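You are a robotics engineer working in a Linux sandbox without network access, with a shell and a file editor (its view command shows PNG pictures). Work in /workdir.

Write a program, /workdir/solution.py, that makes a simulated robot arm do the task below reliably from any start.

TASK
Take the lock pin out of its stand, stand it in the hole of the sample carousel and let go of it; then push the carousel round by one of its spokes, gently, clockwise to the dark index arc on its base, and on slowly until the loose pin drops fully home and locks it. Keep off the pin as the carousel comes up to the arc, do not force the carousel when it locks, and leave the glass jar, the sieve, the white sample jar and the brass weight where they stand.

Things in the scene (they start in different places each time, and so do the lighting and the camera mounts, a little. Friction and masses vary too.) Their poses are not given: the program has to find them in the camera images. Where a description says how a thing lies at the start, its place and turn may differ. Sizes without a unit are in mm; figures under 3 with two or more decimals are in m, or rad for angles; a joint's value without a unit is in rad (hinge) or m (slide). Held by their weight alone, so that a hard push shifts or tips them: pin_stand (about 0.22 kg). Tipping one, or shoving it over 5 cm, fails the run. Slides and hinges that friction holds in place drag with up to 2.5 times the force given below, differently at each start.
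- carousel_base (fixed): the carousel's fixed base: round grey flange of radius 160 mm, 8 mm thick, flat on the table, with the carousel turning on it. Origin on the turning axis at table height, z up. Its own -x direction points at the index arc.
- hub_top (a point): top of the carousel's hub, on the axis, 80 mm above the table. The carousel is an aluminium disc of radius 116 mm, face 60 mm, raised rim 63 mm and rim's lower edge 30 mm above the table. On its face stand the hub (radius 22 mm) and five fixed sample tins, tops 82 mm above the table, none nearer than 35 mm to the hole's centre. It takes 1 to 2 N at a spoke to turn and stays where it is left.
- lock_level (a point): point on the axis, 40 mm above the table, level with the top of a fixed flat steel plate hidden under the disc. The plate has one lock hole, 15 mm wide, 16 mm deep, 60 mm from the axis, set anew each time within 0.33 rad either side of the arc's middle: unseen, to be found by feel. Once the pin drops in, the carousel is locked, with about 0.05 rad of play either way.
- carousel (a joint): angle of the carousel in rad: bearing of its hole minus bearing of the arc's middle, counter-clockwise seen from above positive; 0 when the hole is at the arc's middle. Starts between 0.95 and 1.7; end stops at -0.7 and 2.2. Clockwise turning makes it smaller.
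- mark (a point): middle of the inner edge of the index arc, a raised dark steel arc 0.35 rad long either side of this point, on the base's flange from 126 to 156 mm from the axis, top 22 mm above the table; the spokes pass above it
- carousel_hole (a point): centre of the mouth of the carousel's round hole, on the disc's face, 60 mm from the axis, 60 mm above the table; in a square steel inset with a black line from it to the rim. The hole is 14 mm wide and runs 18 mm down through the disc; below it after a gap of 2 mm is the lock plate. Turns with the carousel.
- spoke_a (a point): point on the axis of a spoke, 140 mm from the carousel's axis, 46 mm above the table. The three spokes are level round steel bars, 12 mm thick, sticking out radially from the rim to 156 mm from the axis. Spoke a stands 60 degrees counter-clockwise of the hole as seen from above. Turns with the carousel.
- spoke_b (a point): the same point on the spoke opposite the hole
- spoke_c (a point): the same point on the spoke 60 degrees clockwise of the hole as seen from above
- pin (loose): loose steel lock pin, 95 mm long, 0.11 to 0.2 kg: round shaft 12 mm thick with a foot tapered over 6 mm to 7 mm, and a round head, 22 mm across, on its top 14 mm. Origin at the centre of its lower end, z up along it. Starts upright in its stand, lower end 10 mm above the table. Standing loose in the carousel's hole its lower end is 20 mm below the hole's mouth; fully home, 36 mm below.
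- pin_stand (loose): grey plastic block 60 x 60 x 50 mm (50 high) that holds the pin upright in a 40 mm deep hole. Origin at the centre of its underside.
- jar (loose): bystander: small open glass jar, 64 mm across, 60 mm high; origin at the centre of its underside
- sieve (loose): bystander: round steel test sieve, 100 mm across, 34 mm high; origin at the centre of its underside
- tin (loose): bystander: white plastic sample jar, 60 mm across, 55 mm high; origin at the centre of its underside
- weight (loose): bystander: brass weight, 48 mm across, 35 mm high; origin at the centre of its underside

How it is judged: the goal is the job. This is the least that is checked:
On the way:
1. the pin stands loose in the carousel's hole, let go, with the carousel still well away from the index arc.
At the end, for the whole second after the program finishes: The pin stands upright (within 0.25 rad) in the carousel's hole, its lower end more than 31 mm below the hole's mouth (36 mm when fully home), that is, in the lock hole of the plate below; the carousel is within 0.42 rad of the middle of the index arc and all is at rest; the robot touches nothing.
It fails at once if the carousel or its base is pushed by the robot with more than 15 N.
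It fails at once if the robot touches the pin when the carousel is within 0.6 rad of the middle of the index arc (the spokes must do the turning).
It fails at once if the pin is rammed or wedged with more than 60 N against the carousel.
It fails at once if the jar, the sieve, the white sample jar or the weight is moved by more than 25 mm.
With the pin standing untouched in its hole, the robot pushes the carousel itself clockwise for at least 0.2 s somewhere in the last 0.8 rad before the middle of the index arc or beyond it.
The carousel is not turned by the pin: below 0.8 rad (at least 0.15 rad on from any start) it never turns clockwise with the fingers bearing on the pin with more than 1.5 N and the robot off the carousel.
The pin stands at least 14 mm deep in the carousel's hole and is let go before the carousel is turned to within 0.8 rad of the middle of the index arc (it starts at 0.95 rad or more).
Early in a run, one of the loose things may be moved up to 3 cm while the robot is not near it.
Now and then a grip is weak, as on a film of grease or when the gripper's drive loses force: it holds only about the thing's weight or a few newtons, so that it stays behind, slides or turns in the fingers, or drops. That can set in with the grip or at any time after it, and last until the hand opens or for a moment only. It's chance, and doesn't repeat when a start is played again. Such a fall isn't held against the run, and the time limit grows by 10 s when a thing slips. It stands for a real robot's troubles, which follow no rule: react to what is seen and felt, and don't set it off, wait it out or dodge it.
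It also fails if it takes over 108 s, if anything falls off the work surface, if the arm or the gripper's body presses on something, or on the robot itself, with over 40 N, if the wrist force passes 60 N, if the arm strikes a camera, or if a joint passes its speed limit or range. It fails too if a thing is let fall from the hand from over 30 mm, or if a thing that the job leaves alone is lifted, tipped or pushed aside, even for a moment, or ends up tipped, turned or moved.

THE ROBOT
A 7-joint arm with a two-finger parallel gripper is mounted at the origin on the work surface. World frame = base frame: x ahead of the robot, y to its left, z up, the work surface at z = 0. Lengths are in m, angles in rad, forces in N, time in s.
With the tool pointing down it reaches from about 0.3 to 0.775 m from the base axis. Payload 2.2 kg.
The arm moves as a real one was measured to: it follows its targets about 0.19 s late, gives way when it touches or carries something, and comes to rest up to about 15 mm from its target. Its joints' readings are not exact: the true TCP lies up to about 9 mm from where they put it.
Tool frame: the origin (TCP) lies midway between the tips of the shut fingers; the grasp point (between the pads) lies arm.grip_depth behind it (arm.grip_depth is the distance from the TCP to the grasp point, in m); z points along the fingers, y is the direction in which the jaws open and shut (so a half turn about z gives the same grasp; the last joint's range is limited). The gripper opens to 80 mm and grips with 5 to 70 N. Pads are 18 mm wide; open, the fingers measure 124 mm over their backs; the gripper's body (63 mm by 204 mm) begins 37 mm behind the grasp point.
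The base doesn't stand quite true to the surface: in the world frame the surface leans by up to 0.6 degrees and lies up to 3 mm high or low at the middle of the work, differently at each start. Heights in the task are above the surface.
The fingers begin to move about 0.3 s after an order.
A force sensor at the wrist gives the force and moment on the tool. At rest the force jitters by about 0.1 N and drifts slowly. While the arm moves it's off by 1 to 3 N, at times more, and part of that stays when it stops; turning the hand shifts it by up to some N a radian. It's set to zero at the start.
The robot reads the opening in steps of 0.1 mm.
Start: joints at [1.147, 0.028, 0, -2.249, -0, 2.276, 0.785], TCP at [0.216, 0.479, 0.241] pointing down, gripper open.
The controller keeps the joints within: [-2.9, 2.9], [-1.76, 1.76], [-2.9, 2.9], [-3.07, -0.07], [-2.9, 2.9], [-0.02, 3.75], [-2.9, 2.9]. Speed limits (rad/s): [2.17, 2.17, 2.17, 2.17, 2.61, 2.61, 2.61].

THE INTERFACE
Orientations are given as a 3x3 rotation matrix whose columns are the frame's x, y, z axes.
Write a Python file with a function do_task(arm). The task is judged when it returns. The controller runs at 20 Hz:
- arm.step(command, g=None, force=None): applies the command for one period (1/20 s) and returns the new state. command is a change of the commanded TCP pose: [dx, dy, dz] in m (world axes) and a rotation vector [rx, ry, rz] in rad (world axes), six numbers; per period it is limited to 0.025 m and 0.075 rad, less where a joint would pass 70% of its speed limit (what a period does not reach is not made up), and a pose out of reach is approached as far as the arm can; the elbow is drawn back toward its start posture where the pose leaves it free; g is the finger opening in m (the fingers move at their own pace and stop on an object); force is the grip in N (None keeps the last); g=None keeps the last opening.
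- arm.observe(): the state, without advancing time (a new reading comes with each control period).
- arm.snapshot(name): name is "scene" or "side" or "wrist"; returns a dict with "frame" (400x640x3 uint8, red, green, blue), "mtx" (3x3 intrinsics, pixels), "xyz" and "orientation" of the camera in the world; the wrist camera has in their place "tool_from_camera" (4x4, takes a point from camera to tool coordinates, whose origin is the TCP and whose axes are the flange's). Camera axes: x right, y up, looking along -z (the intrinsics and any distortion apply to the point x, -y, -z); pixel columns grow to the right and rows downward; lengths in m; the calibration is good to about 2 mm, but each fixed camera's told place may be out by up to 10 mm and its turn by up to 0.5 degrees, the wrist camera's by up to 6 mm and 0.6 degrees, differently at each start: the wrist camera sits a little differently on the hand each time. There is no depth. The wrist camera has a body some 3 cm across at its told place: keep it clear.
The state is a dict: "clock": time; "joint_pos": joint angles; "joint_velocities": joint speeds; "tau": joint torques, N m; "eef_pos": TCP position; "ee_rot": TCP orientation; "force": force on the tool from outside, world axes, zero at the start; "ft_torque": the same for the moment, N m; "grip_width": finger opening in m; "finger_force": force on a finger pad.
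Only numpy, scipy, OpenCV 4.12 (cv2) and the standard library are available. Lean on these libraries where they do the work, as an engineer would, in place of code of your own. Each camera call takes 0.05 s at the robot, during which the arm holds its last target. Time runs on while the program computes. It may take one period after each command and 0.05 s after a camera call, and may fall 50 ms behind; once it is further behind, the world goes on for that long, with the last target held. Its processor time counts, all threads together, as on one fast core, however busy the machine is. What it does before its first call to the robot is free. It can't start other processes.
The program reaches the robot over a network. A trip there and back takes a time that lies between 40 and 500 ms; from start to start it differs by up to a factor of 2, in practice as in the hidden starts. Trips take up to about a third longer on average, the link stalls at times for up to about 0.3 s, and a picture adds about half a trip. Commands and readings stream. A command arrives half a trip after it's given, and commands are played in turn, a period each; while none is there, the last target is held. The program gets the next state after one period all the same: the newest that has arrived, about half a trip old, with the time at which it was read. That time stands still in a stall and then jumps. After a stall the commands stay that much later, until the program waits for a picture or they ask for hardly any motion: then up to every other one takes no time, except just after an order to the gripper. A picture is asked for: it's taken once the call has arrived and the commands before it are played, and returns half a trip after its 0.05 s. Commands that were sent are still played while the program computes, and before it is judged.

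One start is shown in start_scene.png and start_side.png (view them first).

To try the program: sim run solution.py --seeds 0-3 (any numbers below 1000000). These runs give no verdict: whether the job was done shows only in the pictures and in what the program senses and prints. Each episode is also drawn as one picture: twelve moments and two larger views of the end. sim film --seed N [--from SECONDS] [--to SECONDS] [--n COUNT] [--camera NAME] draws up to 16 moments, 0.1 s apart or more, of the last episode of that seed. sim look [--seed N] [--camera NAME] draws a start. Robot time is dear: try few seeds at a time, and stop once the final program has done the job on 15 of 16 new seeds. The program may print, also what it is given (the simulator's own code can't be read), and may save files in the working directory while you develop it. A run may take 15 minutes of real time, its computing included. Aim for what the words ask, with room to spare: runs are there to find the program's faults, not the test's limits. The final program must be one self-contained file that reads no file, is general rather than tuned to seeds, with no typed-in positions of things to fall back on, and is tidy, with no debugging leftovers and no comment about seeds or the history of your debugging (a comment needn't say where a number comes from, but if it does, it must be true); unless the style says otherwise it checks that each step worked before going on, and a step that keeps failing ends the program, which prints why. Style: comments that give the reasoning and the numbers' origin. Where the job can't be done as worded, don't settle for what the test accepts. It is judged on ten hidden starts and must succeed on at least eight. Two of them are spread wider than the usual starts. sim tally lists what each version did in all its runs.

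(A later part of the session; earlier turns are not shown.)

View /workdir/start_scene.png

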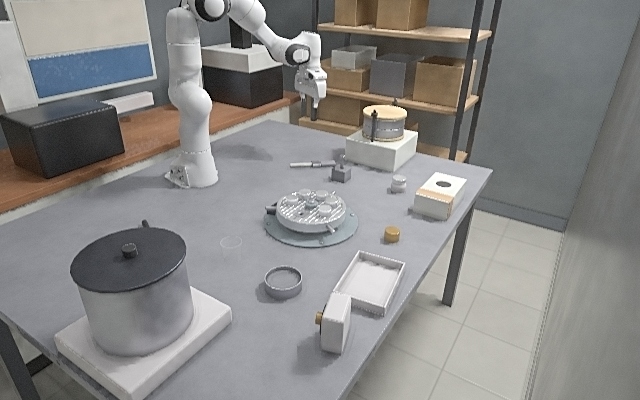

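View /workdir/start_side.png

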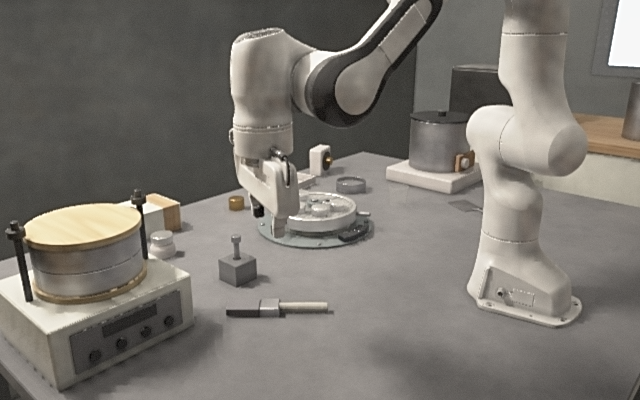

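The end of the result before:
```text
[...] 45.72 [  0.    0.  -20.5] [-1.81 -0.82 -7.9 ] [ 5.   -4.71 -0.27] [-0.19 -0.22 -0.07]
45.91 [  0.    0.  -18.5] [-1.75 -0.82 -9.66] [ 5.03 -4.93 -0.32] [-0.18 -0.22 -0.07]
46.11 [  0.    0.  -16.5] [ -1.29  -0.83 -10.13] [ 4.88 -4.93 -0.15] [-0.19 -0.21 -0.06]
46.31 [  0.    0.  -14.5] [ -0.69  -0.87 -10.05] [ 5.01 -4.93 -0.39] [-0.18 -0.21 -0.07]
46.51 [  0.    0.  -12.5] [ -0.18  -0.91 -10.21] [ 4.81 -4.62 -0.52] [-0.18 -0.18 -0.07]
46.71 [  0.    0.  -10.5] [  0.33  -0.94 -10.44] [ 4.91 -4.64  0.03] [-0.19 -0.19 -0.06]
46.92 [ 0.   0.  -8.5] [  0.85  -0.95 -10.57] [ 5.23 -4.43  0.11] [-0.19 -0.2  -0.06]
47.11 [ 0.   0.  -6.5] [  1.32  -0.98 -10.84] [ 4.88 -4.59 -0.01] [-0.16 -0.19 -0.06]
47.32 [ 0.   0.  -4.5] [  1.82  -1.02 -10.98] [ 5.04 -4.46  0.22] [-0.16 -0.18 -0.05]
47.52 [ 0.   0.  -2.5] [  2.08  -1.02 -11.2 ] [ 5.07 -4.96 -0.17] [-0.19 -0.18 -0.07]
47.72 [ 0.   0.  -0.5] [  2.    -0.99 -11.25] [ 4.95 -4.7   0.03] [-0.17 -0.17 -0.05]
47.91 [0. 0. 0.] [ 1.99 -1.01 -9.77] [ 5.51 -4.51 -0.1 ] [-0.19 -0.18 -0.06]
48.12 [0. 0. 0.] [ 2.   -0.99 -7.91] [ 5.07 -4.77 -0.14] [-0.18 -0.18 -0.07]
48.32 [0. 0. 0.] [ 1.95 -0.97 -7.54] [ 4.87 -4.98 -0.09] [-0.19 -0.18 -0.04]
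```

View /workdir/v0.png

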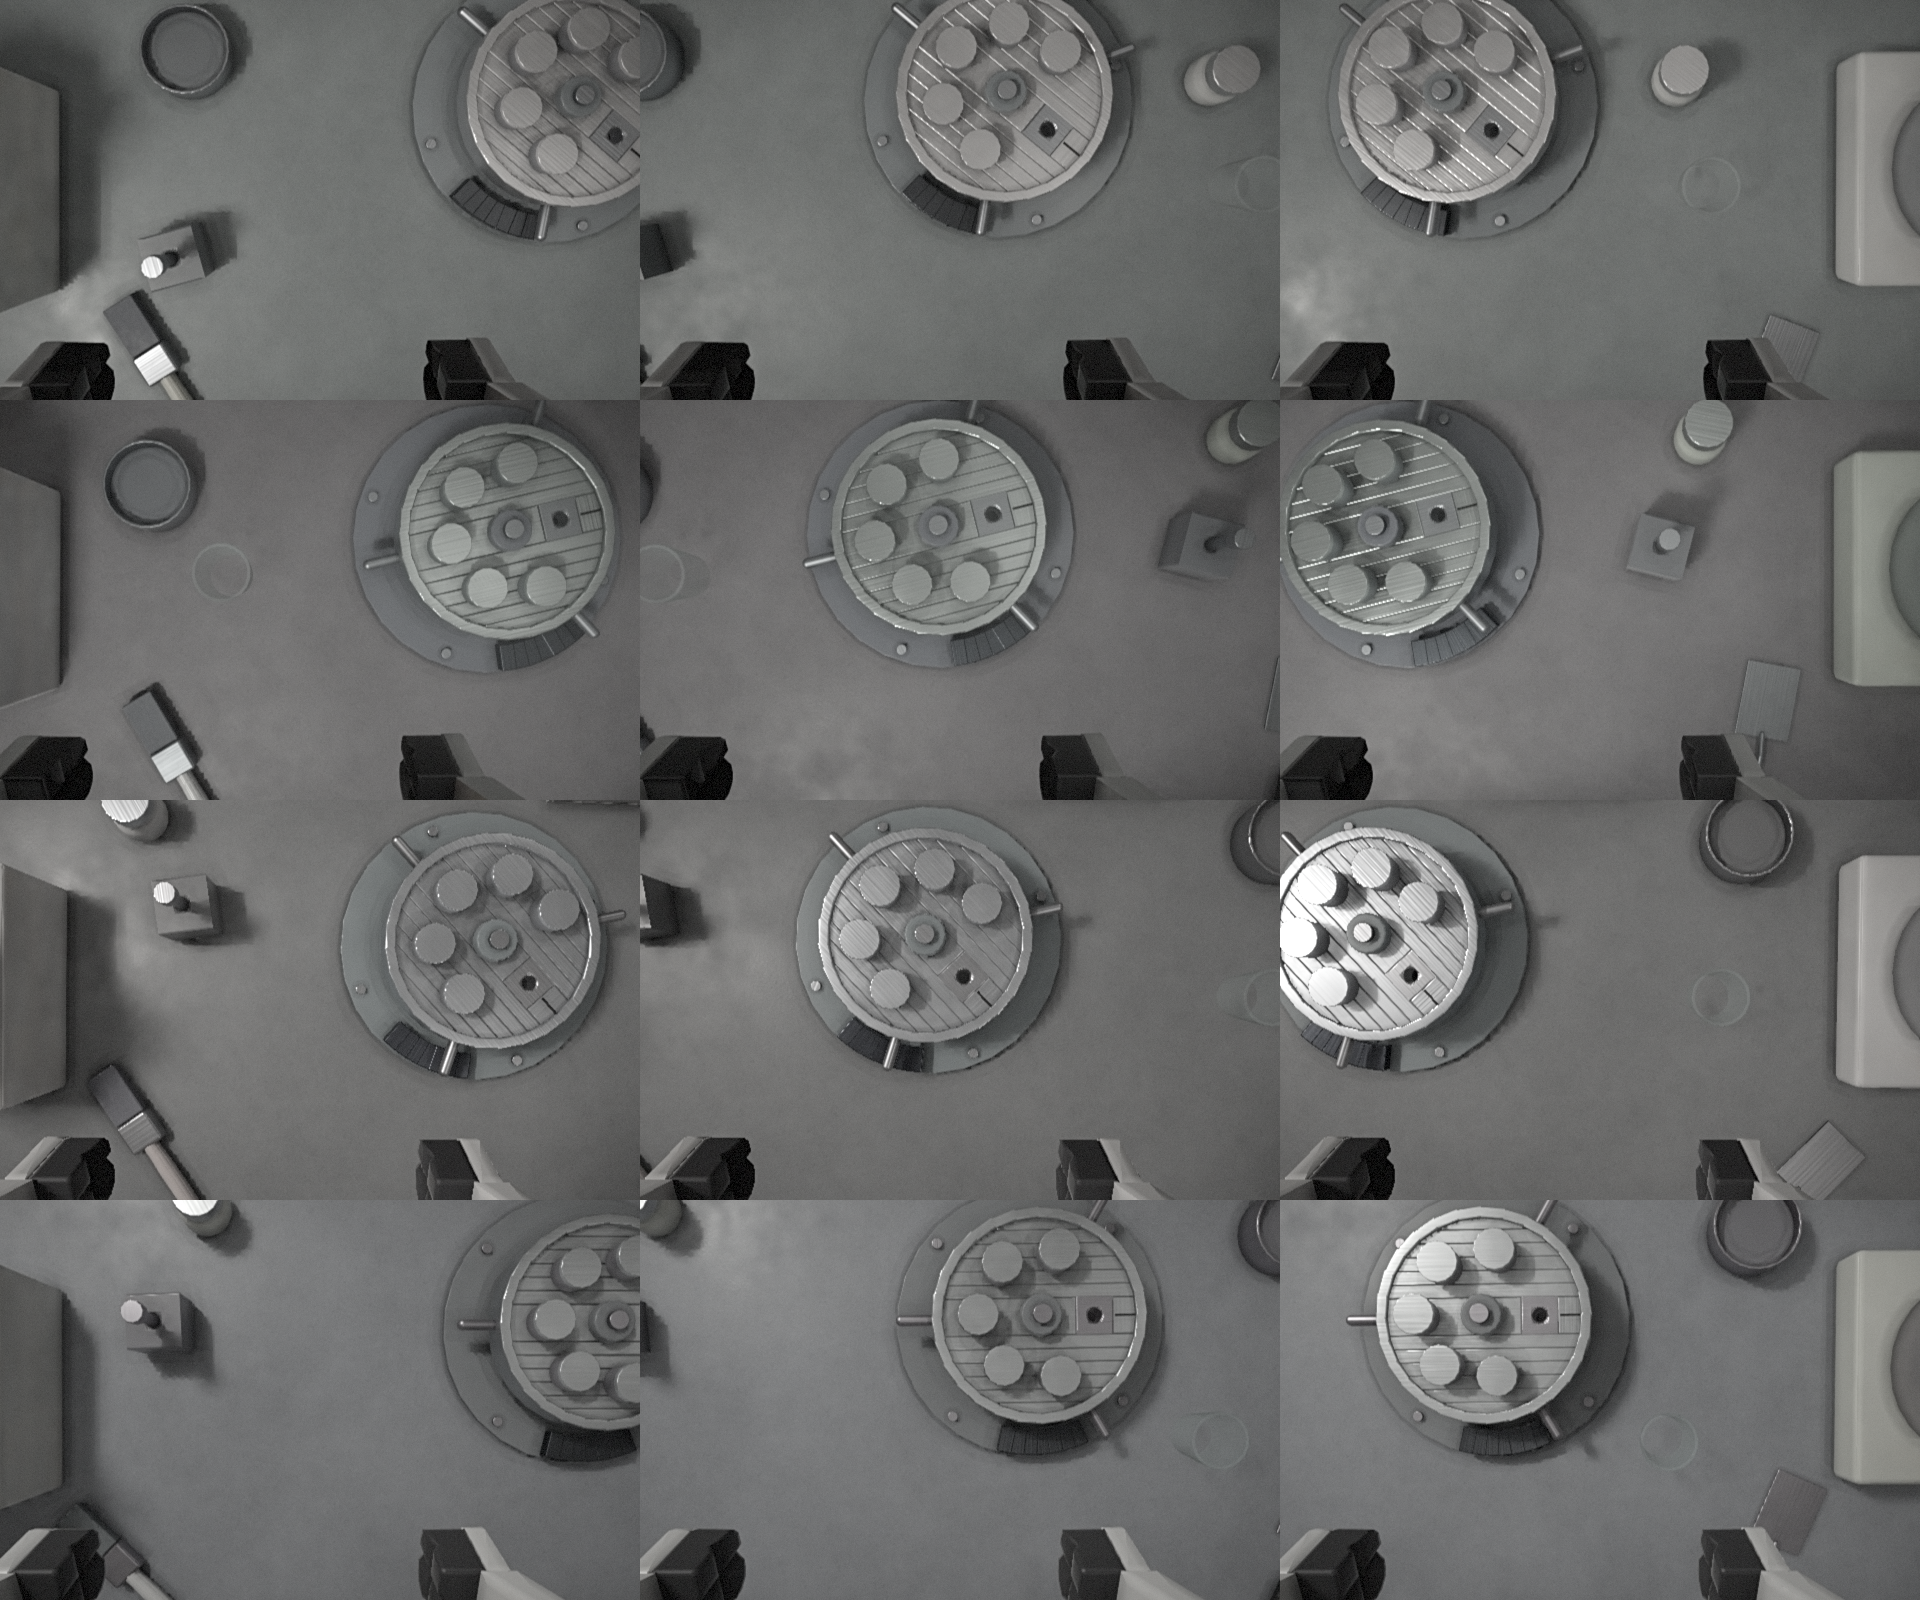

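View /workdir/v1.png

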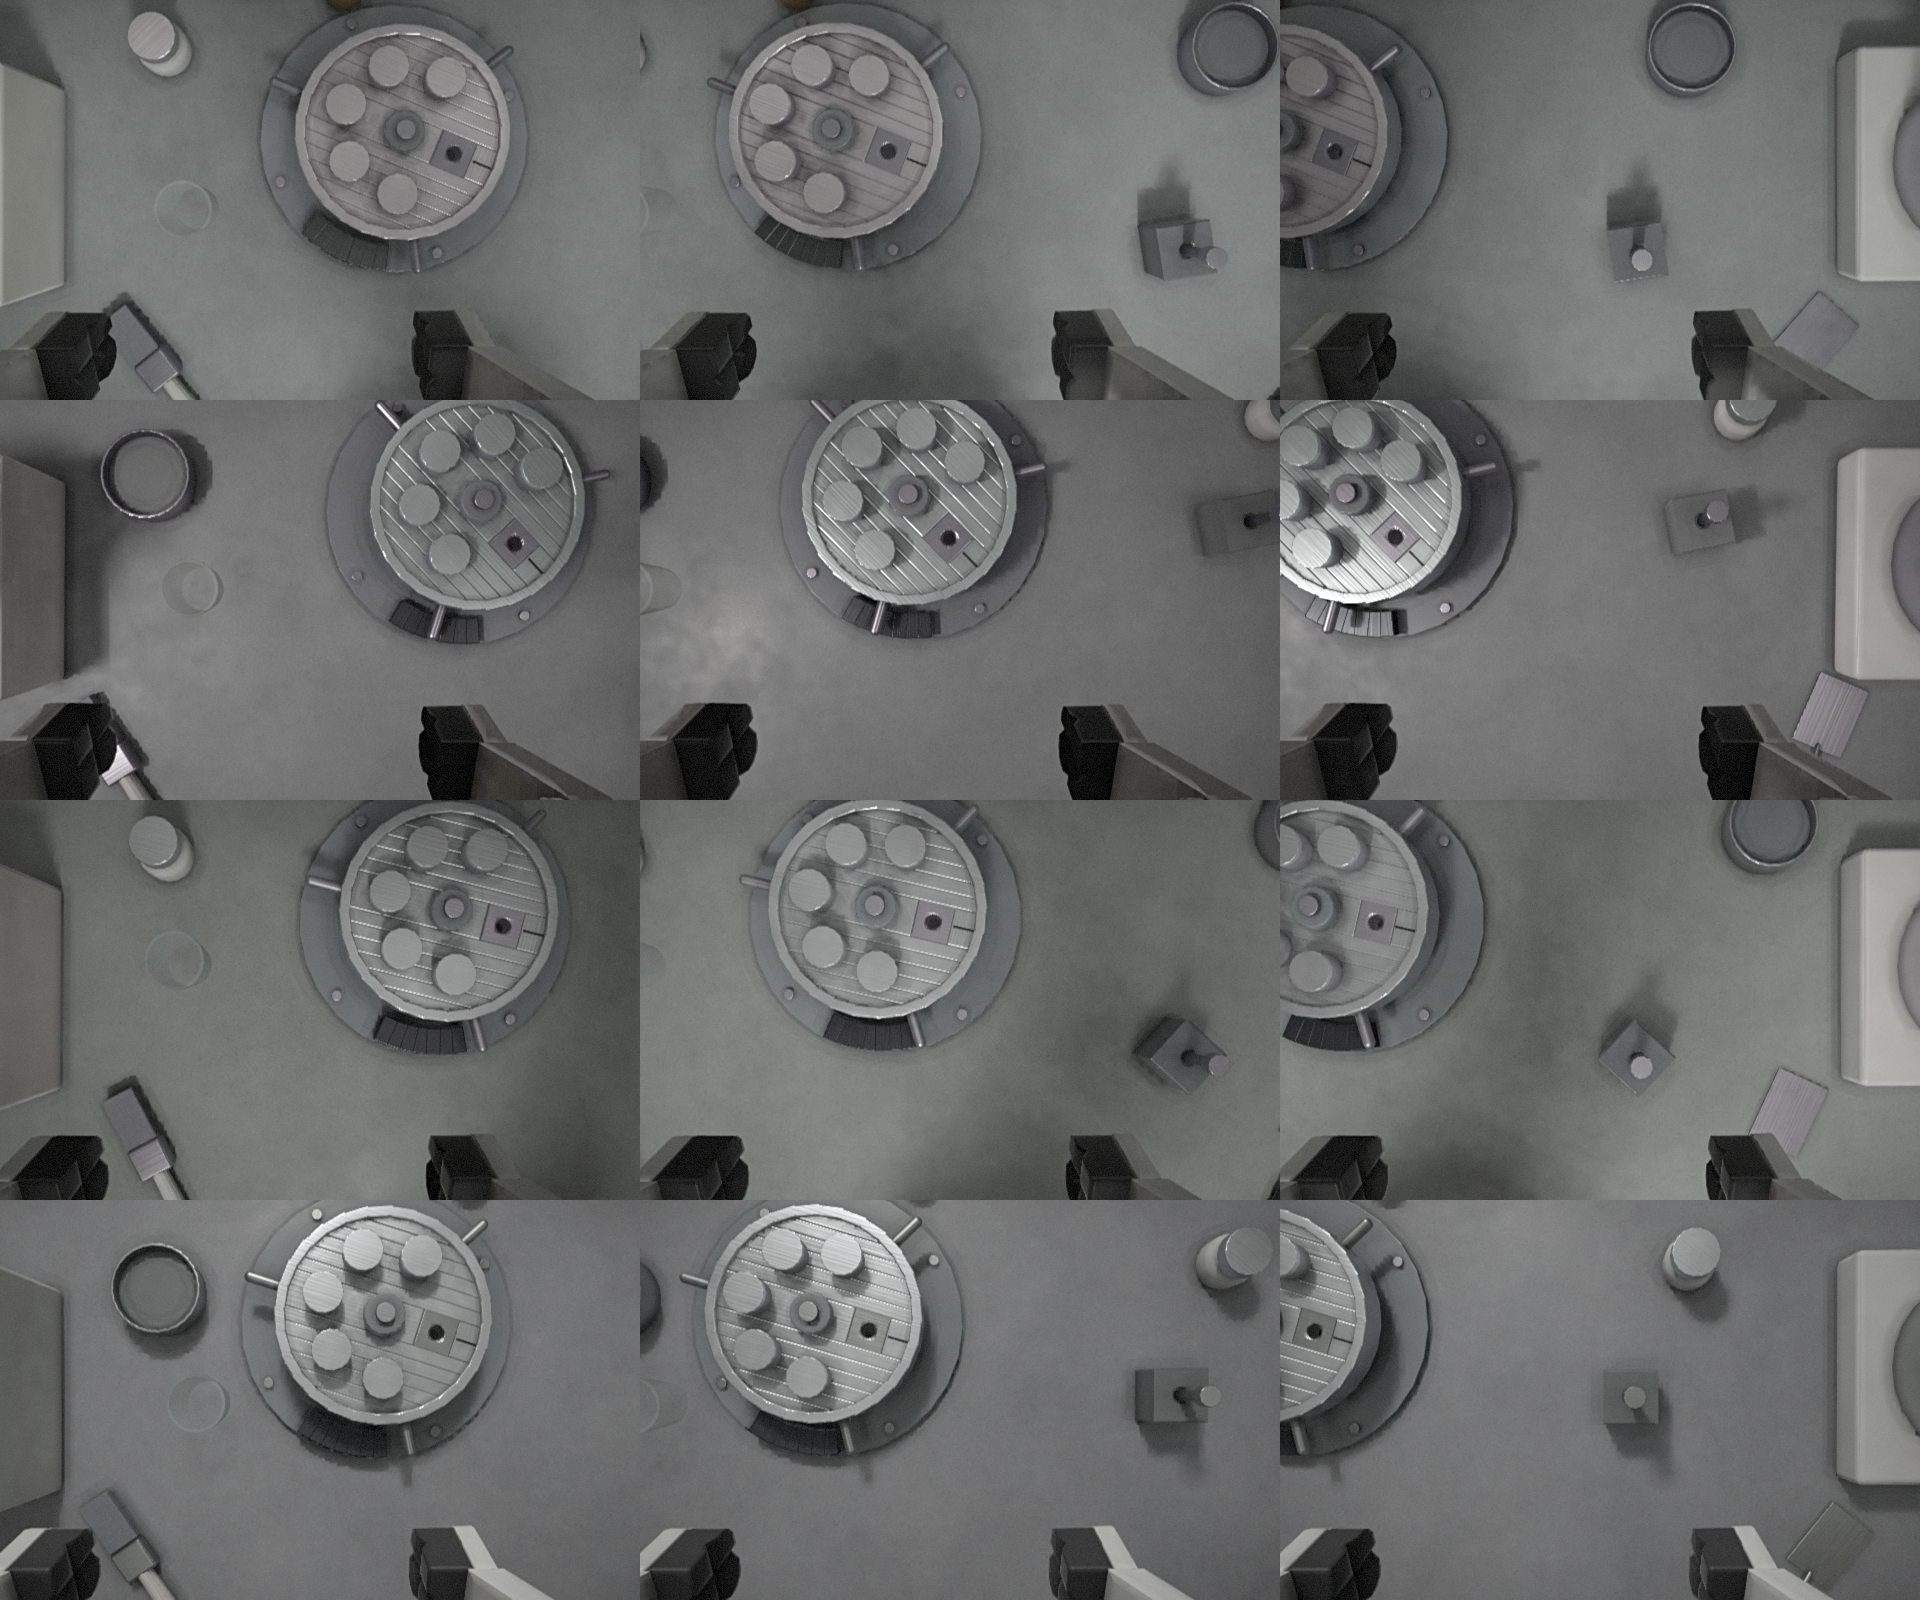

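```bash
cd /workdir; cat > kin.py <<'E'
import numpy as np
from scipy.spatial.transform import Rotation as Rot
DH=[(0,.333,0),(0,0,-np.pi/2),(0,.316,np.pi/2),(.0825,0,np.pi/2),(-.0825,.384,-np.pi/2),(0,0,np.pi/2),(.088,0,np.pi/2)]
def fk(q,L=.107+.1122):
    T=np.eye(4);Z=[];O=[]
    for (a,d,al),t in zip(DH,q):
        ca,sa,c,s=np.cos(al),np.sin(al),np.cos(t),np.sin(t)
        T=T@np.array([[c,-s,0,a],[s*ca,c*ca,-sa,-d*sa],[s*sa,c*sa,ca,d*ca],[0,0,0,1]]);Z.append(T[:3,2]);O.append(T[:3,3])
    p=T[:3,3]+L*T[:3,2];R=T[:3,:3]@Rot.from_euler('z',-np.pi/4).as_matrix()
    Z=np.array(Z);J=np.vstack([np.cross(Z,p-np.array(O)).T,Z.T])
    return p,R,J
E
cat > a1.py <<'E'
import pickle,numpy as np,sys,cv2
from kin import *
np.set_printoptions(precision=1,suppress=True,linewidth=170,floatmode='fixed')
out,log=pickle.load(open(f'd/p3_54454.pkl','rb'))
s=log[100][2];p,R,J=fk(s['joint_pos']);print((p-s['eef_pos'])*1e3,Rot.from_matrix(R@s['ee_rot'].T).as_rotvec()*1e3)
q0=out[0]['state']['joint_pos'];q=q0.copy()
Q=[];M=[]
for P,RR,s in log:
    for it in range(3):
        p,R,J=fk(q);e=np.r_[P-p,Rot.from_matrix(RR@R.T).as_rotvec()];Jp=np.linalg.pinv(J)
        q=q+Jp@e+(np.eye(7)-Jp@J)@(q0-q)*(.05 if it==0 else 0)
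    Q.append(q);M.append(s['joint_pos'])
Q=np.array(Q);M=np.array(M)
for i in list(range(0,100,8))+list(range(107,len(Q)-444,18))+list(range(len(Q)-444,len(Q),9)): print(i,(Q[i]-Q[90])*1e3,(M[i]-Q[i])*1e3)
E
python3 a1.py
```

```text
[-0.0 -0.0 -0.0] [-0.0 -0.0  0.0]
0 [ 679.8 -170.2  565.9  -66.7 -147.5  -68.2  194.3] [ 0.4  0.7  0.4  1.0 -0.0 -0.3 -0.1]
8 [ 648.8 -220.7  534.9 -136.6 -148.5  -48.8  201.8] [ 29.5  51.3  29.6  68.2   1.0 -19.6  -7.6]
16 [ 569.3 -313.7  458.3 -261.7 -164.8  -16.1  211.9] [ 64.0 111.9  64.8 135.0  17.3 -50.8 -17.8]
24 [ 441.4 -383.3  342.8 -356.3 -205.6   12.2  208.2] [ 89.2  88.3 102.0 107.2  48.6 -51.6 -14.0]
32 [ 296.7 -367.0  204.4 -356.6 -234.3   34.0  175.5] [ 77.5  10.8 139.9  21.7  39.6 -43.4  18.4]
40 [ 185.2 -256.0   72.6 -257.6 -188.3   43.7  110.7] [ 11.6 -97.5 170.1 -85.2 -19.3 -26.5  46.3]
48 [  98.9 -106.3   -7.4 -113.8  -76.6   27.4   35.6] [ -63.3 -146.2  180.7 -135.2 -106.6    1.2   73.6]
56 [ 30.7  -7.1 -23.7 -11.0   0.4   2.5  -2.3] [-124.1 -109.2  185.0 -103.9 -112.8   26.1   71.5]
64 [ 14.5   0.9 -14.7  -1.0   4.1  -0.1  -3.0] [-190.8  -36.9  196.2  -30.4  -87.3   28.6   62.9]
72 [ 7.8  0.0 -7.9 -1.1  1.9  0.1 -1.4] [-232.8  -29.9  240.1  -21.5  -85.1   28.4   61.4]
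80 [ 3.5 -0.5 -3.5 -1.1  0.5  0.3 -0.4] [-273.3  -29.3  280.3  -19.9  -83.7   28.2   60.4]
88 [ 0.7 -0.9 -0.7 -1.2 -0.4  0.4  0.2] [-307.2  -29.0  314.6  -18.7  -82.8   28.2   59.7]
96 [-2.8  4.8  2.6  6.2  2.7 -2.0 -1.5] [-336.2  -34.7  344.0  -24.6  -86.4   30.6   61.4]
107 [-4.8  4.6  4.6  6.2  2.0 -2.0 -1.0] [-372.1  -34.4  379.9  -21.3  -92.5   30.5   61.0]
125 [-8.7 10.2  8.3 13.6  4.9 -4.4 -2.5] [-415.1  -39.8  423.8  -24.6 -105.8   32.9   68.1]
143 [-12.1  15.8  11.4  21.1   7.8  -6.8  -4.1] [-445.3  -40.7  454.9  -24.8 -116.6   33.5   75.6]
161 [-15.3  21.5  14.3  28.5  10.8  -9.3  -5.7] [-465.5  -41.7  475.9  -25.0 -125.2   33.9   81.5]
179 [-13.5  15.7  12.9  21.0   7.3  -6.8  -3.7] [-484.3  -35.8  494.3  -17.4 -126.3   30.7   82.5]
197 [-11.0   9.9  10.6  13.6   4.1  -4.3  -2.0] [-498.4  -30.0  507.9  -10.0 -126.1   27.7   82.5]
215 [-8.1  4.1  8.0  6.2  0.9 -1.9 -0.2] [-510.2  -24.3  519.2   -2.6 -125.1   24.7   82.1]
233 [-5.2 -1.6  5.3 -1.2 -2.3  0.6  1.6] [-519.8  -18.5  528.3    3.5 -123.5   22.1   81.1]
251 [-1.9 -2.2  5.7 -1.9 -2.8  0.8  5.5] [-525.2  -18.0  533.8    4.0 -124.4   21.8   81.7]
269 [ 1.0 -2.8  6.5 -2.5 -3.4  1.0  9.5] [-529.1  -17.3  537.6    4.4 -124.7   21.6   82.0]
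287 [ 3.8 -3.4  7.4 -3.1 -4.1  1.3 13.6] [-531.9  -16.7  540.2    4.8 -124.8   21.4   81.9]
305 [ 6.5 -4.0  8.3 -3.7 -4.7  1.5 17.6] [-534.6  -16.1  542.5    5.1 -124.8   21.1   81.6]
323 [ 4.0 -3.4  7.1 -3.1 -4.0  1.2 13.5] [-534.4  -16.7  543.7    4.6 -125.9   21.4   85.7]
341 [ 1.4 -2.8  6.1 -2.5 -3.3  1.0  9.4] [-535.1  -17.4  544.8    3.9 -127.1   21.6   89.8]
359 [-1.3 -2.1  5.1 -1.9 -2.6  0.8  5.4] [-535.6  -18.0  545.8    3.3 -128.4   21.9   93.9]
377 [-4.0 -1.5  4.1 -1.2 -2.0  0.5  1.3] [-536.1  -18.7  546.7    2.6 -129.7   22.1   98.0]
395 [-2.7 -5.2  2.7  0.1 -5.1 -3.9  3.4] [-537.4  -14.9  548.2    1.3 -126.8   26.5   95.8]
413 [-1.2 -8.9  1.0  1.4 -8.0 -8.4  5.5] [-538.9  -11.2  549.9   -0.0 -123.9   30.6   93.8]
431 [  0.4 -12.6  -0.8   2.8 -10.9 -12.9   7.5] [-540.6  -11.1  551.6   -1.4 -121.2   31.4   91.8]
449 [  2.0 -16.3  -2.6   4.2 -13.8 -17.3   9.5] [-542.3  -11.6  553.4   -2.8 -118.3   31.8   89.8]
467 [  1.1 -12.5  -1.5   2.8 -10.7 -12.9   7.3] [-541.5  -15.3  552.4   -1.4 -121.5   27.4   91.9]
485 [-0.3 -8.8  0.0  1.4 -7.7 -8.4  5.3] [-540.1  -19.0  550.8    0.0 -124.6   22.9   94.0]
503 [-1.9 -5.1  1.8  0.1 -4.8 -3.9  3.2] [-538.6  -22.7  549.0    1.3 -127.6   18.4   96.0]
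521 [-3.6 -1.4  3.7 -1.2 -1.8  0.5  1.2] [-537.0  -26.5  547.1    0.2 -130.6   14.0   98.0]
522 [-3.2 -2.9  3.4 -3.0 -2.8  1.1  1.8] [-537.3  -25.0  547.4    2.1 -129.6   13.4   97.5]
531 [  0.5 -16.3   0.2 -19.6 -11.3   6.6   6.6] [-541.3  -11.6  550.6   16.3 -121.1    7.9   92.6]
540 [  5.2 -29.6  -4.0 -36.0 -19.7  11.8  11.6] [-546.6    1.7  554.9   26.3 -112.8    2.7   87.7]
549 [ 10.3 -42.9  -8.9 -52.3 -28.3  16.9  16.6] [-552.2   14.2  559.7   37.5 -104.2   -2.5   82.6]
558 [ 15.7 -56.3 -14.1 -68.5 -37.2  21.9  21.9] [-558.3   16.1  564.9   39.1  -95.5   -7.5   77.3]
567 [ 21.0 -69.8 -19.3 -84.6 -46.5  26.8  27.5] [-564.2   17.9  570.1   40.3  -86.4  -12.3   71.8]
576 [  26.2  -83.4  -24.5 -100.5  -56.1   31.5   33.4] [-570.1   19.6  575.3   41.3  -76.9  -17.0   65.9]
585 [  30.2  -91.0  -28.5 -109.3  -61.4   34.0   36.6] [-574.8   15.0  579.4   34.9  -71.8  -19.5   62.6]
594 [  32.1  -90.8  -30.5 -109.3  -61.1   34.0   36.4] [-577.2    6.3  581.3   24.8  -72.4  -19.5   62.9]
603 [ 31.1 -78.4 -29.4 -95.2 -51.5  29.8  30.4] [-576.2   -6.4  580.3   10.4  -81.9  -15.4   68.8]
612 [ 28.2 -64.5 -26.5 -79.2 -41.3  25.0  24.2] [-573.2  -20.2  577.4   -5.6  -92.1  -10.6   75.1]
621 [ 24.0 -50.8 -22.6 -63.1 -31.7  20.1  18.3] [-569.1  -33.9  573.9  -19.6 -101.7   -5.1   80.9]
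630 [ 19.1 -37.3 -17.8 -46.8 -22.6  15.0  12.9] [-564.1  -47.4  569.8  -29.1 -110.8   -0.0   86.4]
639 [ 13.5 -24.0 -12.6 -30.5 -14.0   9.8   7.9] [-558.5  -53.7  565.1  -34.2 -119.4    5.2   91.4]
648 [  7.4 -10.8  -7.0 -14.0  -5.9   4.5   3.2] [-552.5  -54.7  560.0  -35.8 -127.6   10.5   96.0]
657 [ 1.8 -0.7 -1.8 -1.1 -0.1  0.3 -0.0] [-546.8  -52.7  555.4  -33.5 -133.3   14.7   99.2]
666 [-0.6 -1.0  0.6 -1.2 -0.9  0.4  0.5] [-544.5  -42.1  553.3  -20.7 -132.6   14.6   98.7]
675 [-5.8 -0.1  0.3 -0.1 -0.2  0.1 -5.3] [-539.3  -42.1  553.6  -20.8 -133.2   15.0  104.6]
684 [-12.5   1.4  -1.2   1.6   1.3  -0.6 -14.4] [-537.1  -43.2  555.1  -21.6 -135.0   15.6  113.7]
693 [-19.2   3.1  -2.8   3.4   2.8  -1.2 -23.5] [-537.5  -43.6  556.8  -21.8 -137.4   16.2  122.0]
702 [-25.7   5.0  -4.6   5.4   4.5  -2.0 -32.7] [-538.5  -44.1  558.5  -22.1 -139.1   17.0  123.8]
711 [-32.3   6.9  -6.3   7.5   6.2  -2.7 -42.0] [-539.6  -44.7  560.3  -22.4 -140.8   17.7  125.1]
720 [-38.8   8.9  -8.0   9.7   8.1  -3.5 -51.2] [-540.7  -45.2  562.0  -22.7 -142.6   18.6  126.5]
729 [-45.5  11.1  -9.6  12.1   9.9  -4.4 -60.5] [-541.9  -45.7  563.6  -23.1 -144.5   19.4  127.6]
738 [-46.1  11.0  -9.0  12.1   9.7  -4.4 -60.4] [-547.1  -44.3  563.0  -21.4 -144.3   19.4  121.8]
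747 [-43.8  10.0  -7.6  11.0   8.6  -4.0 -56.1] [-549.4  -43.2  561.5  -20.3 -143.2   19.0  117.5]
756 [-37.9   7.7  -5.2   8.7   6.5  -3.1 -46.6] [-555.3  -41.0  559.2  -17.9 -141.1   18.1  108.0]
765 [-31.8   5.7  -3.0   6.5   4.6  -2.3 -37.3] [-561.4  -39.0  562.6  -15.8 -139.2   17.3   98.7]
774 [-25.5   3.8  -1.0   4.4   2.8  -1.5 -28.0] [-567.7  -37.0  566.6  -13.7 -137.4   16.5   89.4]
783 [-19.2   2.0   1.0   2.5   1.1  -0.8 -18.8] [-570.5  -35.2  568.3  -11.8 -135.7   15.8   80.4]
792 [-13.0   0.3   3.0   0.8  -0.5  -0.2  -9.6] [-571.2  -33.5  568.6  -10.0 -134.1   15.2   78.1]
801 [-6.7 -1.3  5.0 -0.9 -2.1  0.4 -0.4] [-571.4  -32.0  568.6   -8.4 -132.5   14.6   77.1]
810 [-4.9 -1.6  5.1 -1.2 -2.3  0.5  1.5] [-567.1  -31.7  569.9   -8.1 -132.3   14.4   82.7]
819 [-5.1  0.4  5.3 -1.8 -0.6  2.7  0.3] [-566.6  -33.6  569.7   -7.4 -134.0   12.3   84.2]
828 [-7.4  9.0  8.1 -4.6  6.7 12.7 -4.6] [-564.3  -40.4  567.0   -4.7 -141.2    2.3   89.2]
837 [-10.5  17.7  11.7  -7.2  13.8  22.5  -9.5] [-561.0  -41.1  563.3   -2.1 -148.4   -7.5   94.1]
846 [-14.1  26.4  16.0  -9.6  20.8  32.3 -14.3] [-557.2  -42.8  559.1    0.3 -155.4  -17.3   99.0]
855 [-18.1  35.2  20.7 -11.8  27.8  42.1 -19.1] [-553.0  -43.3  554.4    2.5 -162.4  -22.6  103.9]
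864 [-22.4  44.0  25.7 -13.9  34.8  51.8 -23.9] [-548.6  -42.7  549.4    4.6 -169.4  -23.1  108.7]
873 [-26.9  52.9  31.0 -15.8  41.8  61.5 -28.6] [-543.9  -42.1  544.1    6.5 -176.3  -23.4  113.5]
882 [-30.1  56.7  34.5 -16.6  44.4  65.8 -30.4] [-540.6  -38.3  540.5    6.4 -179.0  -19.2  115.3]
891 [-31.4  56.5  35.8 -16.6  43.8  65.9 -30.0] [-539.2  -35.3  539.2    6.0 -178.4  -16.3  114.9]
900 [-29.2  47.2  32.9 -14.8  35.9  56.4 -24.6] [-541.3  -26.1  542.2    4.2 -170.4   -6.7  109.5]
909 [-26.1  38.2  29.1 -12.8  28.5  46.7 -19.5] [-544.2  -17.1  546.0    2.2 -163.0    2.9  104.4]
918 [-22.5  29.4  24.8 -10.7  21.4  37.0 -14.7] [-547.8  -11.4  550.2    0.0 -155.9   12.7   99.5]
927 [-18.7  20.7  20.3  -8.3  14.5  27.1  -9.9] [-551.5  -10.6  554.7   -2.3 -149.0   22.5   94.8]
936 [-14.8  12.1  15.8  -5.8   7.7  17.3  -5.3] [-555.3   -9.3  559.2   -4.8 -142.3   32.4   90.2]
945 [-10.8   3.6  11.4  -3.1   1.0   7.3  -0.7] [-559.2   -8.2  563.7   -7.5 -135.6   42.0   85.6]
954 [-7.6 -1.9  7.8 -1.2 -3.1  0.6  2.1] [-562.4  -10.9  567.2   -7.8 -131.5   39.4   82.7]
963 [-6.2 -1.7  6.4 -1.2 -2.7  0.6  1.8] [-563.7  -15.2  568.6   -6.8 -131.9   34.6   83.0]
```

```bash
cd /workdir; cat > a1.py <<'E'
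import pickle,numpy as np,sys,cv2,glob
from kin import *
np.set_printoptions(precision=1,suppress=True,linewidth=170,floatmode='fixed')
def load(f):
    out,log=pickle.load(open(f,'rb'))
    Q=[];M=[];V=[]
    for P,RR,s in log:
        q=s['joint_pos'].copy();k=[0,1,3,4,5,6]
        for it in range(4):
            p,R,J=fk(q);e=np.r_[P-p,Rot.from_matrix(RR@R.T).as_rotvec()]
            q[k]+=np.linalg.solve(J[:,k],e)
        Q.append(q);M.append(s['joint_pos'])
    return np.array(Q),np.array(M),log
Q,M,log=load('d/p3_54454.pkl')
for i in list(range(0,100,8))+list(range(107,len(Q)-444,36))+list(range(len(Q)-444,len(Q),9)): print(i,(M[i])*1e3,(M[i]-Q[i])*1e3,log[i][2]['tau'])
for f in glob.glob('d/p2*')[:4]+glob.glob('d/p1*')[:1]:
    Q,M,log=load(f);print(f)
    for i in ((59,99,139) if 'p2' in f else (69,119,169,219)): print(M[i]*1e3,(M[i]-Q[i])*1e3)
E
python3 a1.py
```

```text
0 [ 1146.9    27.8     0.1 -2248.7     0.0  2276.2   785.4] [ 0.8  0.7  0.0  1.0  0.0 -0.3 -0.1] [ -0.0 -29.3  -0.0  20.8   0.4   2.4   0.0]
8 [ 1145.0    27.8    -1.7 -2251.5     0.0  2276.2   785.4] [ 59.1  51.3   0.0  68.2   0.1 -19.6  -6.9] [ -1.8 -30.2  -1.8  20.2   0.6   2.4   0.3]
16 [ 1100.1    -4.6   -43.1 -2309.8    -0.0  2277.8   785.4] [129.0 111.3   0.0 135.0   6.9 -50.9 -10.0] [ -1.4 -30.2  -1.4  20.1   0.2   3.1   0.3]
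24 [  997.4   -97.8  -121.4 -2432.2    -9.5  2305.3   785.4] [190.6  85.1   0.0 107.5  21.7 -52.4   6.0] [ -1.4 -26.0  -1.1  19.8  -0.3   3.1   0.3]
32 [  840.9  -159.0  -221.9 -2518.0   -47.2  2335.3   785.2] [216.1   4.0   0.0  22.1   4.7 -45.0  44.3] [ -1.0 -23.0  -0.4  19.7  -0.2   3.1  -0.3]
40 [  663.6  -156.3  -323.6 -2525.8   -60.1  2361.9   748.3] [ 181.5 -101.7    0.0  -85.1  -34.7  -26.8   57.5] [ -0.7 -20.2   0.3  21.1   0.2   3.2  -0.3]
48 [  502.4   -55.2  -392.9 -2432.1   -35.7  2373.2   700.5] [ 116.8 -137.9    0.0 -134.9  -81.2    0.2   55.4] [ -0.7 -23.4  -0.3  21.0   1.3   3.0  -0.3]
56 [  373.3    81.0  -404.9 -2297.9    35.1  2373.2   660.4] [  57.8  -91.0    0.0 -102.7  -59.9   21.9   34.3] [ -0.4 -28.1  -0.8  21.0   1.3   2.3  -0.3]
64 [  290.5   161.3  -384.8 -2214.5    64.3  2373.2   651.2] [  1.8 -17.6   0.0 -29.1 -29.6  24.0  22.5] [ -0.3 -31.1  -0.6  20.9   1.3   1.8  -0.1]
72 [  241.7   167.4  -334.0 -2205.7    64.3  2373.2   651.2] [  3.0  -8.1   0.0 -20.0 -16.2  23.2  13.1] [ -1.0 -31.6  -1.0  21.1   0.8   1.8   0.0]
80 [  197.0   167.4  -289.4 -2204.1    64.3  2373.2   651.2] [  2.2  -5.6   0.0 -18.3  -4.8  22.6   5.1] [ -1.1 -32.2  -0.8  21.2   0.3   1.8   0.0]
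88 [  160.2   167.4  -252.3 -2202.9    64.3  2373.2   651.2] [  2.0  -3.8   0.0 -17.0   4.4  22.3  -1.4] [ -1.0 -32.5  -0.7  21.1  -0.1   1.9   0.1]
96 [  127.8   167.4  -219.6 -2201.4    63.8  2373.2   651.2] [  1.7  -7.8   0.0 -22.7  10.5  24.1  -6.4] [ -1.0 -32.5  -0.4  21.3  -0.2   1.9   0.2]
107 [   89.9   167.4  -181.7 -2198.2    57.0  2373.2   651.2] [  1.2  -6.5   0.0 -19.4  13.1  23.9 -13.0] [ -1.0 -32.7  -0.2  21.3  -0.3   1.8   0.3]
143 [    9.4   172.4   -99.9 -2186.8    38.8  2371.4   662.8] [  0.8 -10.0   0.0 -22.6  13.5  25.9 -15.2] [ -1.0 -32.8   0.1  21.3  -0.3   1.7   0.3]
179 [  -31.1   177.1   -59.0 -2179.5    28.6  2368.7   670.0] [  0.6  -4.6   0.0 -15.2  13.7  23.0 -15.3] [ -1.1 -33.2   0.4  21.0  -0.2   1.7   0.2]
215 [  -51.5   177.1   -39.0 -2179.5    23.3  2367.5   673.1] [  0.4   5.9   0.0  -0.6  14.0  17.5 -15.4] [ -1.0 -33.6   0.6  20.2  -0.2   1.7   0.3]
251 [  -60.4   177.1   -26.7 -2181.0    20.3  2367.3   678.5] [  0.3  11.7   0.0   5.9  14.1  15.0 -15.5] [ -1.1 -33.9   0.5  19.8  -0.3   1.7   0.3]
287 [  -61.3   177.1   -18.6 -2181.4    18.6  2367.3   686.8] [  0.1  12.6   0.0   6.7  14.3  14.7 -15.8] [ -0.9 -34.0   0.6  19.9  -0.3   1.8   0.4]
323 [  -63.6   177.1   -15.4 -2181.6    17.7  2367.3   690.5] [  1.0  12.6   0.0   6.5  14.1  14.7 -12.6] [ -1.0 -34.0   0.4  19.8  -0.2   1.8   0.2]
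359 [  -70.1   177.1   -15.4 -2181.7    16.5  2367.3   690.5] [ 1.8 11.7  0.0  5.3 12.9 15.0 -5.3] [ -1.0 -33.9   0.3  19.9  -0.2   1.8   0.1]
395 [  -73.4   177.1   -15.4 -2181.6    15.7  2367.3   690.5] [ 2.1 14.6  0.0  3.2 12.2 19.9 -1.8] [ -1.0 -34.6   0.3  20.3  -0.3   1.7   0.0]
431 [  -73.5   173.5   -15.4 -2181.7    15.4  2363.3   690.5] [ 2.1 17.6  0.0  0.4 12.1 25.3 -1.9] [ -1.0 -35.1   0.4  20.9  -0.3   1.7  -0.0]
467 [  -73.6   169.4   -15.4 -2181.7    15.3  2359.2   690.5] [ 1.9 13.4  0.0  0.4 11.9 21.2 -1.9] [ -1.0 -34.3   0.5  20.7  -0.3   1.8   0.0]
503 [  -73.8   169.4   -15.4 -2181.6    15.2  2359.2   690.5] [ 1.7  6.8  0.0  3.2 11.7 11.8 -1.8] [ -0.9 -33.3   0.5  19.9  -0.2   1.8  -0.0]
522 [  -73.8   169.4   -15.4 -2184.1    15.1  2359.2   690.5] [ 1.8  4.8  0.0  4.0 11.6  6.6 -1.7] [ -1.0 -33.0   0.5  19.9  -0.3   1.9  -0.0]
531 [  -74.1   169.4   -15.4 -2186.3    15.1  2359.2   690.5] [ 2.2 16.5  0.0 18.1 11.8  1.9 -1.1] [ -1.1 -33.6   0.5  19.8  -0.2   2.1  -0.0]
540 [  -74.7   169.4   -15.4 -2192.8    15.0  2359.2   690.5] [ 2.3 28.2  0.0 27.8 11.9 -2.6 -0.5] [ -1.0 -34.4   0.5  19.9  -0.2   2.3  -0.0]
549 [  -75.2   168.5   -15.4 -2197.9    15.0  2359.2   690.5] [ 2.6 39.0  0.0 38.8 12.2 -7.1  0.1] [ -1.0 -34.9   0.5  19.7  -0.2   2.4  -0.1]
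558 [  -75.8   157.1   -15.4 -2212.5    14.8  2359.2   690.5] [  2.7  39.2   0.0  40.3  12.2 -11.4   0.7] [ -1.0 -34.4   0.4  19.6  -0.2   2.5  -0.1]
567 [  -76.5   145.3   -15.4 -2227.3    14.7  2359.2   690.5] [  2.8  39.2   0.0  41.3  12.3 -15.6   1.4] [ -1.0 -33.8   0.5  19.7  -0.3   2.6  -0.1]
576 [  -77.2   133.4   -15.4 -2242.3    14.5  2359.2   690.5] [  2.9  39.0   0.0  42.1  12.4 -19.6   2.0] [ -1.0 -33.5   0.4  19.6  -0.2   2.9  -0.0]
585 [  -77.8   121.3   -15.4 -2257.5    14.3  2359.2   690.5] [  2.7  33.3   0.0  35.6  12.3 -21.9   2.4] [ -1.0 -33.1   0.4  19.6  -0.2   3.0  -0.1]
594 [  -78.3   112.7   -15.4 -2267.6    14.1  2359.2   690.5] [  2.2  24.8   0.0  25.5  12.2 -21.9   2.4] [ -1.0 -32.7   0.4  19.5  -0.3   3.0  -0.2]
603 [  -78.3   112.5   -15.4 -2267.8    14.1  2359.2   690.5] [  1.5  14.2   0.0  11.3  12.0 -18.3   1.8] [ -0.9 -32.7   0.5  19.9  -0.2   3.0  -0.1]
612 [  -78.3   112.6   -15.4 -2267.8    14.1  2359.2   690.5] [  0.7   2.5   0.0  -4.5  11.7 -14.2   1.2] [ -0.8 -32.3   0.6  20.6  -0.3   3.1  -0.0]
621 [  -78.3   112.5   -14.9 -2265.7    14.1  2359.7   690.5] [  0.4  -9.2   0.0 -18.3  11.5  -9.4   0.5] [ -0.9 -31.7   0.6  21.1  -0.3   3.0  -0.1]
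630 [  -78.3   112.5   -14.3 -2259.0    14.1  2359.7   690.5] [  0.3 -20.9   0.0 -27.6  11.4  -5.1  -0.2] [ -0.9 -30.9   0.5  21.1  -0.3   2.9  -0.1]
639 [  -78.3   119.6   -13.7 -2247.8    14.1  2359.7   690.5] [  0.1 -25.5   0.0 -32.5  11.3  -0.6  -0.9] [ -0.7 -30.9   0.6  21.1  -0.2   2.7  -0.0]
648 [  -78.3   131.7   -13.2 -2232.9    14.1  2359.7   690.5] [ -0.1 -25.1   0.0 -33.9  11.2   4.0  -1.6] [ -0.8 -31.4   0.6  21.2  -0.2   2.6  -0.1]
657 [  -78.3   143.8   -12.6 -2217.7    14.1  2359.7   690.5] [ -0.1 -22.1   0.0 -31.4  11.2   7.6  -2.2] [ -0.7 -31.9   0.6  21.2  -0.2   2.4   0.0]
666 [  -78.3   154.1   -12.3 -2205.0    14.1  2359.7   690.5] [  0.3 -11.7   0.0 -18.7  11.3   7.6  -2.2] [ -0.7 -32.4   0.6  21.3  -0.2   2.3   0.1]
675 [  -78.3   155.1   -12.3 -2204.0    14.1  2359.7   690.5] [  5.7 -11.5   0.0 -18.7  11.2   7.9   3.2] [ -0.9 -32.3   0.4  21.2  -0.2   2.3  -0.1]
684 [  -82.9   155.5   -12.2 -2203.1    13.8  2359.7   690.5] [  9.2 -12.2   0.0 -19.5  10.9   8.4  11.3] [ -1.0 -32.3   0.0  21.2  -0.3   2.4  -0.2]
693 [  -89.9   156.8   -12.2 -2201.5    12.9  2359.7   689.7] [ 10.3 -12.2   0.0 -19.7  10.0   8.9  18.6] [ -1.0 -32.4  -0.2  21.2  -0.3   2.3  -0.3]
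702 [  -97.5   158.1   -12.3 -2199.8    12.9  2359.7   682.3] [ 10.7 -12.3   0.0 -19.9  10.0   9.4  19.3] [ -1.1 -32.4  -0.3  21.2  -0.2   2.3  -0.3]
711 [ -105.1   159.5   -12.2 -2198.0    13.0  2359.7   674.4] [ 11.2 -12.4   0.0 -20.2  10.0  10.0  19.5] [ -1.0 -32.4  -0.4  21.3  -0.2   2.3  -0.3]
720 [ -112.8   161.0   -12.2 -2196.1    12.9  2359.7   666.5] [ 11.6 -12.4   0.0 -20.5  10.0  10.7  19.6] [ -1.1 -32.5  -0.6  21.3  -0.1   2.2  -0.3]
729 [ -120.7   162.6   -12.3 -2194.1    12.9  2359.7   658.4] [ 11.7 -12.4   0.0 -20.7   9.9  11.3  19.5] [ -1.0 -32.4  -0.6  21.3  -0.2   2.2  -0.3]
738 [ -126.5   164.0   -12.2 -2192.4    12.9  2359.7   652.7] [  5.9 -11.1   0.0 -19.1   9.9  11.3  13.8] [ -1.0 -32.5  -0.5  21.3  -0.1   2.1  -0.3]
747 [ -126.5   164.0   -12.2 -2192.4    12.9  2359.7   652.6] [  2.3 -10.3   0.0 -18.0  10.0  11.0  10.2] [ -1.0 -32.5  -0.5  21.3  -0.1   2.2  -0.3]
756 [ -126.5   164.0   -12.2 -2192.3    12.9  2359.7   652.6] [ -5.7  -8.7   0.0 -15.7  10.0  10.4   2.2] [  0.1 -32.6   0.7  21.1  -0.2   2.2  -0.2]
765 [ -126.5   164.0    -6.7 -2192.3    12.9  2359.7   652.6] [ -8.3  -7.2   0.0 -13.6  11.3   9.8  -6.9] [  0.4 -32.7   0.6  21.0  -0.2   2.2   0.0]
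774 [ -126.5   164.0    -0.6 -2192.3    13.0  2359.7   652.6] [-10.3  -5.8   0.0 -11.6  12.8   9.2 -15.9] [  0.6 -32.7   0.6  20.8  -0.2   2.2   0.1]
783 [ -123.0   164.0     3.0 -2192.4    12.9  2359.7   652.9] [-11.4  -4.4   0.0  -9.7  13.7   8.6 -24.3] [  0.6 -32.7   0.7  20.7  -0.1   2.1   0.3]
792 [ -117.5   164.0     5.4 -2192.4    12.9  2359.7   659.8] [-11.6  -3.2   0.0  -8.0  14.2   8.1 -25.9] [  0.6 -32.7   0.8  20.6  -0.1   2.1   0.3]
801 [ -111.4   164.0     7.4 -2192.4    13.0  2359.7   668.0] [-11.6  -2.1   0.0  -6.4  14.7   7.7 -26.2] [  0.7 -32.7   0.8  20.6  -0.2   2.2   0.3]
810 [ -105.3   164.0     8.8 -2192.4    12.9  2359.7   675.5] [ -5.9  -1.8   0.0  -6.1  15.0   7.6 -20.7] [  0.5 -32.8   0.6  20.4  -0.2   2.0   0.3]
819 [ -104.9   164.0     8.8 -2192.3    13.0  2359.7   675.8] [ -5.5  -3.5   0.0  -5.4  15.0   5.2 -20.4] [  0.6 -32.8   0.6  20.5  -0.2   2.1   0.4]
828 [ -104.9   165.8     8.9 -2192.3    12.9  2359.7   675.8] [ -5.5  -9.3   0.0  -2.5  15.1  -5.3 -20.5] [  0.6 -32.4   0.5  20.2  -0.1   2.3   0.3]
837 [ -104.7   173.8     8.8 -2192.3    12.9  2359.7   675.8] [ -5.4  -9.0   0.0   0.3  15.3 -15.8 -20.5] [  0.7 -32.7   0.3  20.1  -0.1   2.7   0.3]
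846 [ -104.6   180.9     8.8 -2192.4    12.9  2359.7   676.0] [ -5.1  -9.8   0.0   2.9  15.4 -26.3 -20.5] [  0.7 -32.8   0.3  20.1  -0.1   3.1   0.3]
855 [ -104.4   189.1     8.8 -2192.4    13.0  2364.2   676.1] [ -5.0  -9.6   0.0   5.4  15.5 -32.2 -20.5] [  0.7 -33.0   0.3  19.8  -0.1   3.1   0.3]
864 [ -104.2   198.5     8.8 -2192.3    13.0  2373.5   676.1] [ -4.8  -8.3   0.0   7.7  15.7 -33.4 -20.5] [  0.7 -33.2   0.2  19.5  -0.2   3.0   0.3]
873 [ -104.1   208.0     8.9 -2192.4    13.0  2382.8   676.1] [ -4.6  -7.1   0.0   9.9  15.8 -34.4 -20.6] [  0.7 -33.4   0.2  19.2  -0.1   3.1   0.3]
882 [ -104.0   215.6     8.8 -2193.3    12.9  2391.3   676.1] [ -4.5  -3.1   0.0   9.8  15.9 -30.5 -20.7] [  0.7 -33.5   0.2  19.1  -0.1   3.1   0.3]
891 [ -103.8   218.4     8.8 -2193.7    13.0  2394.3   676.1] [ -4.4  -0.4   0.0   9.4  15.9 -27.5 -20.7] [  0.6 -33.6   0.2  19.2  -0.1   3.1   0.4]
900 [ -103.8   218.4     8.8 -2193.7    13.0  2394.3   676.1] [ -4.3   7.9   0.0   7.3  15.7 -17.1 -20.6] [  0.6 -34.3   0.2  19.6  -0.1   3.1   0.4]
909 [ -103.6   218.4     8.8 -2193.7    12.9  2394.3   676.1] [ -4.2  16.1   0.0   5.1  15.6  -6.7 -20.5] [  0.7 -35.5   0.1  20.4  -0.1   2.9   0.3]
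918 [ -103.6   215.2     8.8 -2193.7    12.9  2394.3   676.1] [ -4.1  20.9   0.0   2.7  15.4   3.7 -20.4] [  0.7 -35.8   0.1  20.6  -0.1   2.7   0.3]
927 [ -103.4   207.3     8.8 -2193.7    12.9  2394.4   676.1] [ -4.0  20.9   0.0   0.2  15.3  14.2 -20.3] [  0.7 -35.6   0.1  20.7  -0.1   2.3   0.4]
936 [ -103.3   200.0     8.8 -2193.7    13.0  2394.3   676.1] [ -3.9  21.5   0.0  -2.6  15.2  24.7 -20.2] [  0.7 -35.5   0.0  20.8  -0.1   1.9   0.3]
945 [ -103.2   192.7     8.8 -2193.7    12.9  2394.0   676.1] [ -3.9  21.8   0.0  -5.4  15.1  34.8 -20.1] [  0.7 -35.3   0.1  20.9  -0.2   1.6   0.3]
954 [ -103.2   184.4     8.8 -2192.1    12.9  2384.7   676.1] [ -3.9  18.6   0.0  -5.8  15.0  32.6 -20.1] [  0.6 -35.2   0.0  21.1  -0.0   1.7   0.3]
963 [ -103.2   180.3     8.8 -2191.1    12.9  2379.9   676.1] [ -3.9  14.5   0.0  -4.8  15.0  27.8 -20.1] [  0.7 -35.0  -0.0  21.1  -0.0   1.7   0.3]
d/p2_75451.pkl
[  599.9  -345.3   -98.2 -2281.1  -236.4  2231.6  1392.0] [ -2.8  -3.7   0.0 -16.9   7.5  20.8 -16.5]
[  278.2  -525.1  -239.2 -2420.5  -186.5  2230.6   933.5] [  3.7  11.2   0.0   9.2 -11.4 -10.3  15.4]
[  -40.5  -384.2  -402.5 -2285.1   -15.6  2230.6   359.6] [  3.7 -10.5   0.0 -15.1 -15.9  -2.3  18.3]
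d/p2_60453.pkl
[  597.7  -345.3   -96.1 -2281.1  -236.4  2231.7  1392.1] [ -2.8  -3.7   0.0 -16.9   6.6  20.7 -15.8]
[  274.4  -525.1  -236.0 -2420.8  -184.2  2230.6   931.7] [  3.7  10.7   0.0   9.0 -11.5 -10.6  15.4]
[  -56.4  -382.4  -388.5 -2285.0    -7.9  2230.7   353.8] [  3.6 -11.2   0.0 -15.1 -16.1  -2.2  18.3]
d/p2_52620.pkl
[  598.8  -345.3   -97.2 -2281.1  -236.4  2231.7  1392.0] [ -2.8  -3.7   0.0 -16.9   7.1  20.8 -16.1]
[  276.3  -525.1  -237.6 -2420.6  -185.3  2230.6   932.6] [  3.6  11.0   0.0   9.1 -11.4 -10.5  15.3]
[  -54.2  -382.6  -390.5 -2284.9    -8.9  2230.6   354.6] [  3.6 -11.0   0.0 -15.0 -15.9  -2.3  18.3]
d/p2_95316.pkl
[  599.9  -345.3   -98.1 -2281.1  -236.4  2231.7  1392.1] [ -2.8  -3.7   0.0 -16.9   7.5  20.9 -16.4]
[  279.1  -525.1  -240.0 -2420.4  -187.2  2230.6   934.0] [  3.7  11.3   0.0   9.2 -11.4 -10.2  15.4]
[  -51.9  -382.9  -392.4 -2285.0   -10.0  2230.7   355.5] [  3.7 -10.9   0.0 -15.0 -16.0  -2.3  18.4]
Traceback (most recent call last):
  File "/workdir/a1.py", line 17, in <module>
    Q,M,log=load(f);print(f)
            ~~~~^^^
  File "/workdir/a1.py", line 7, in load
    for P,RR,s in log:
        ^^^^^^
ValueError: not enough values to unpack (expected 3, got 2)
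```

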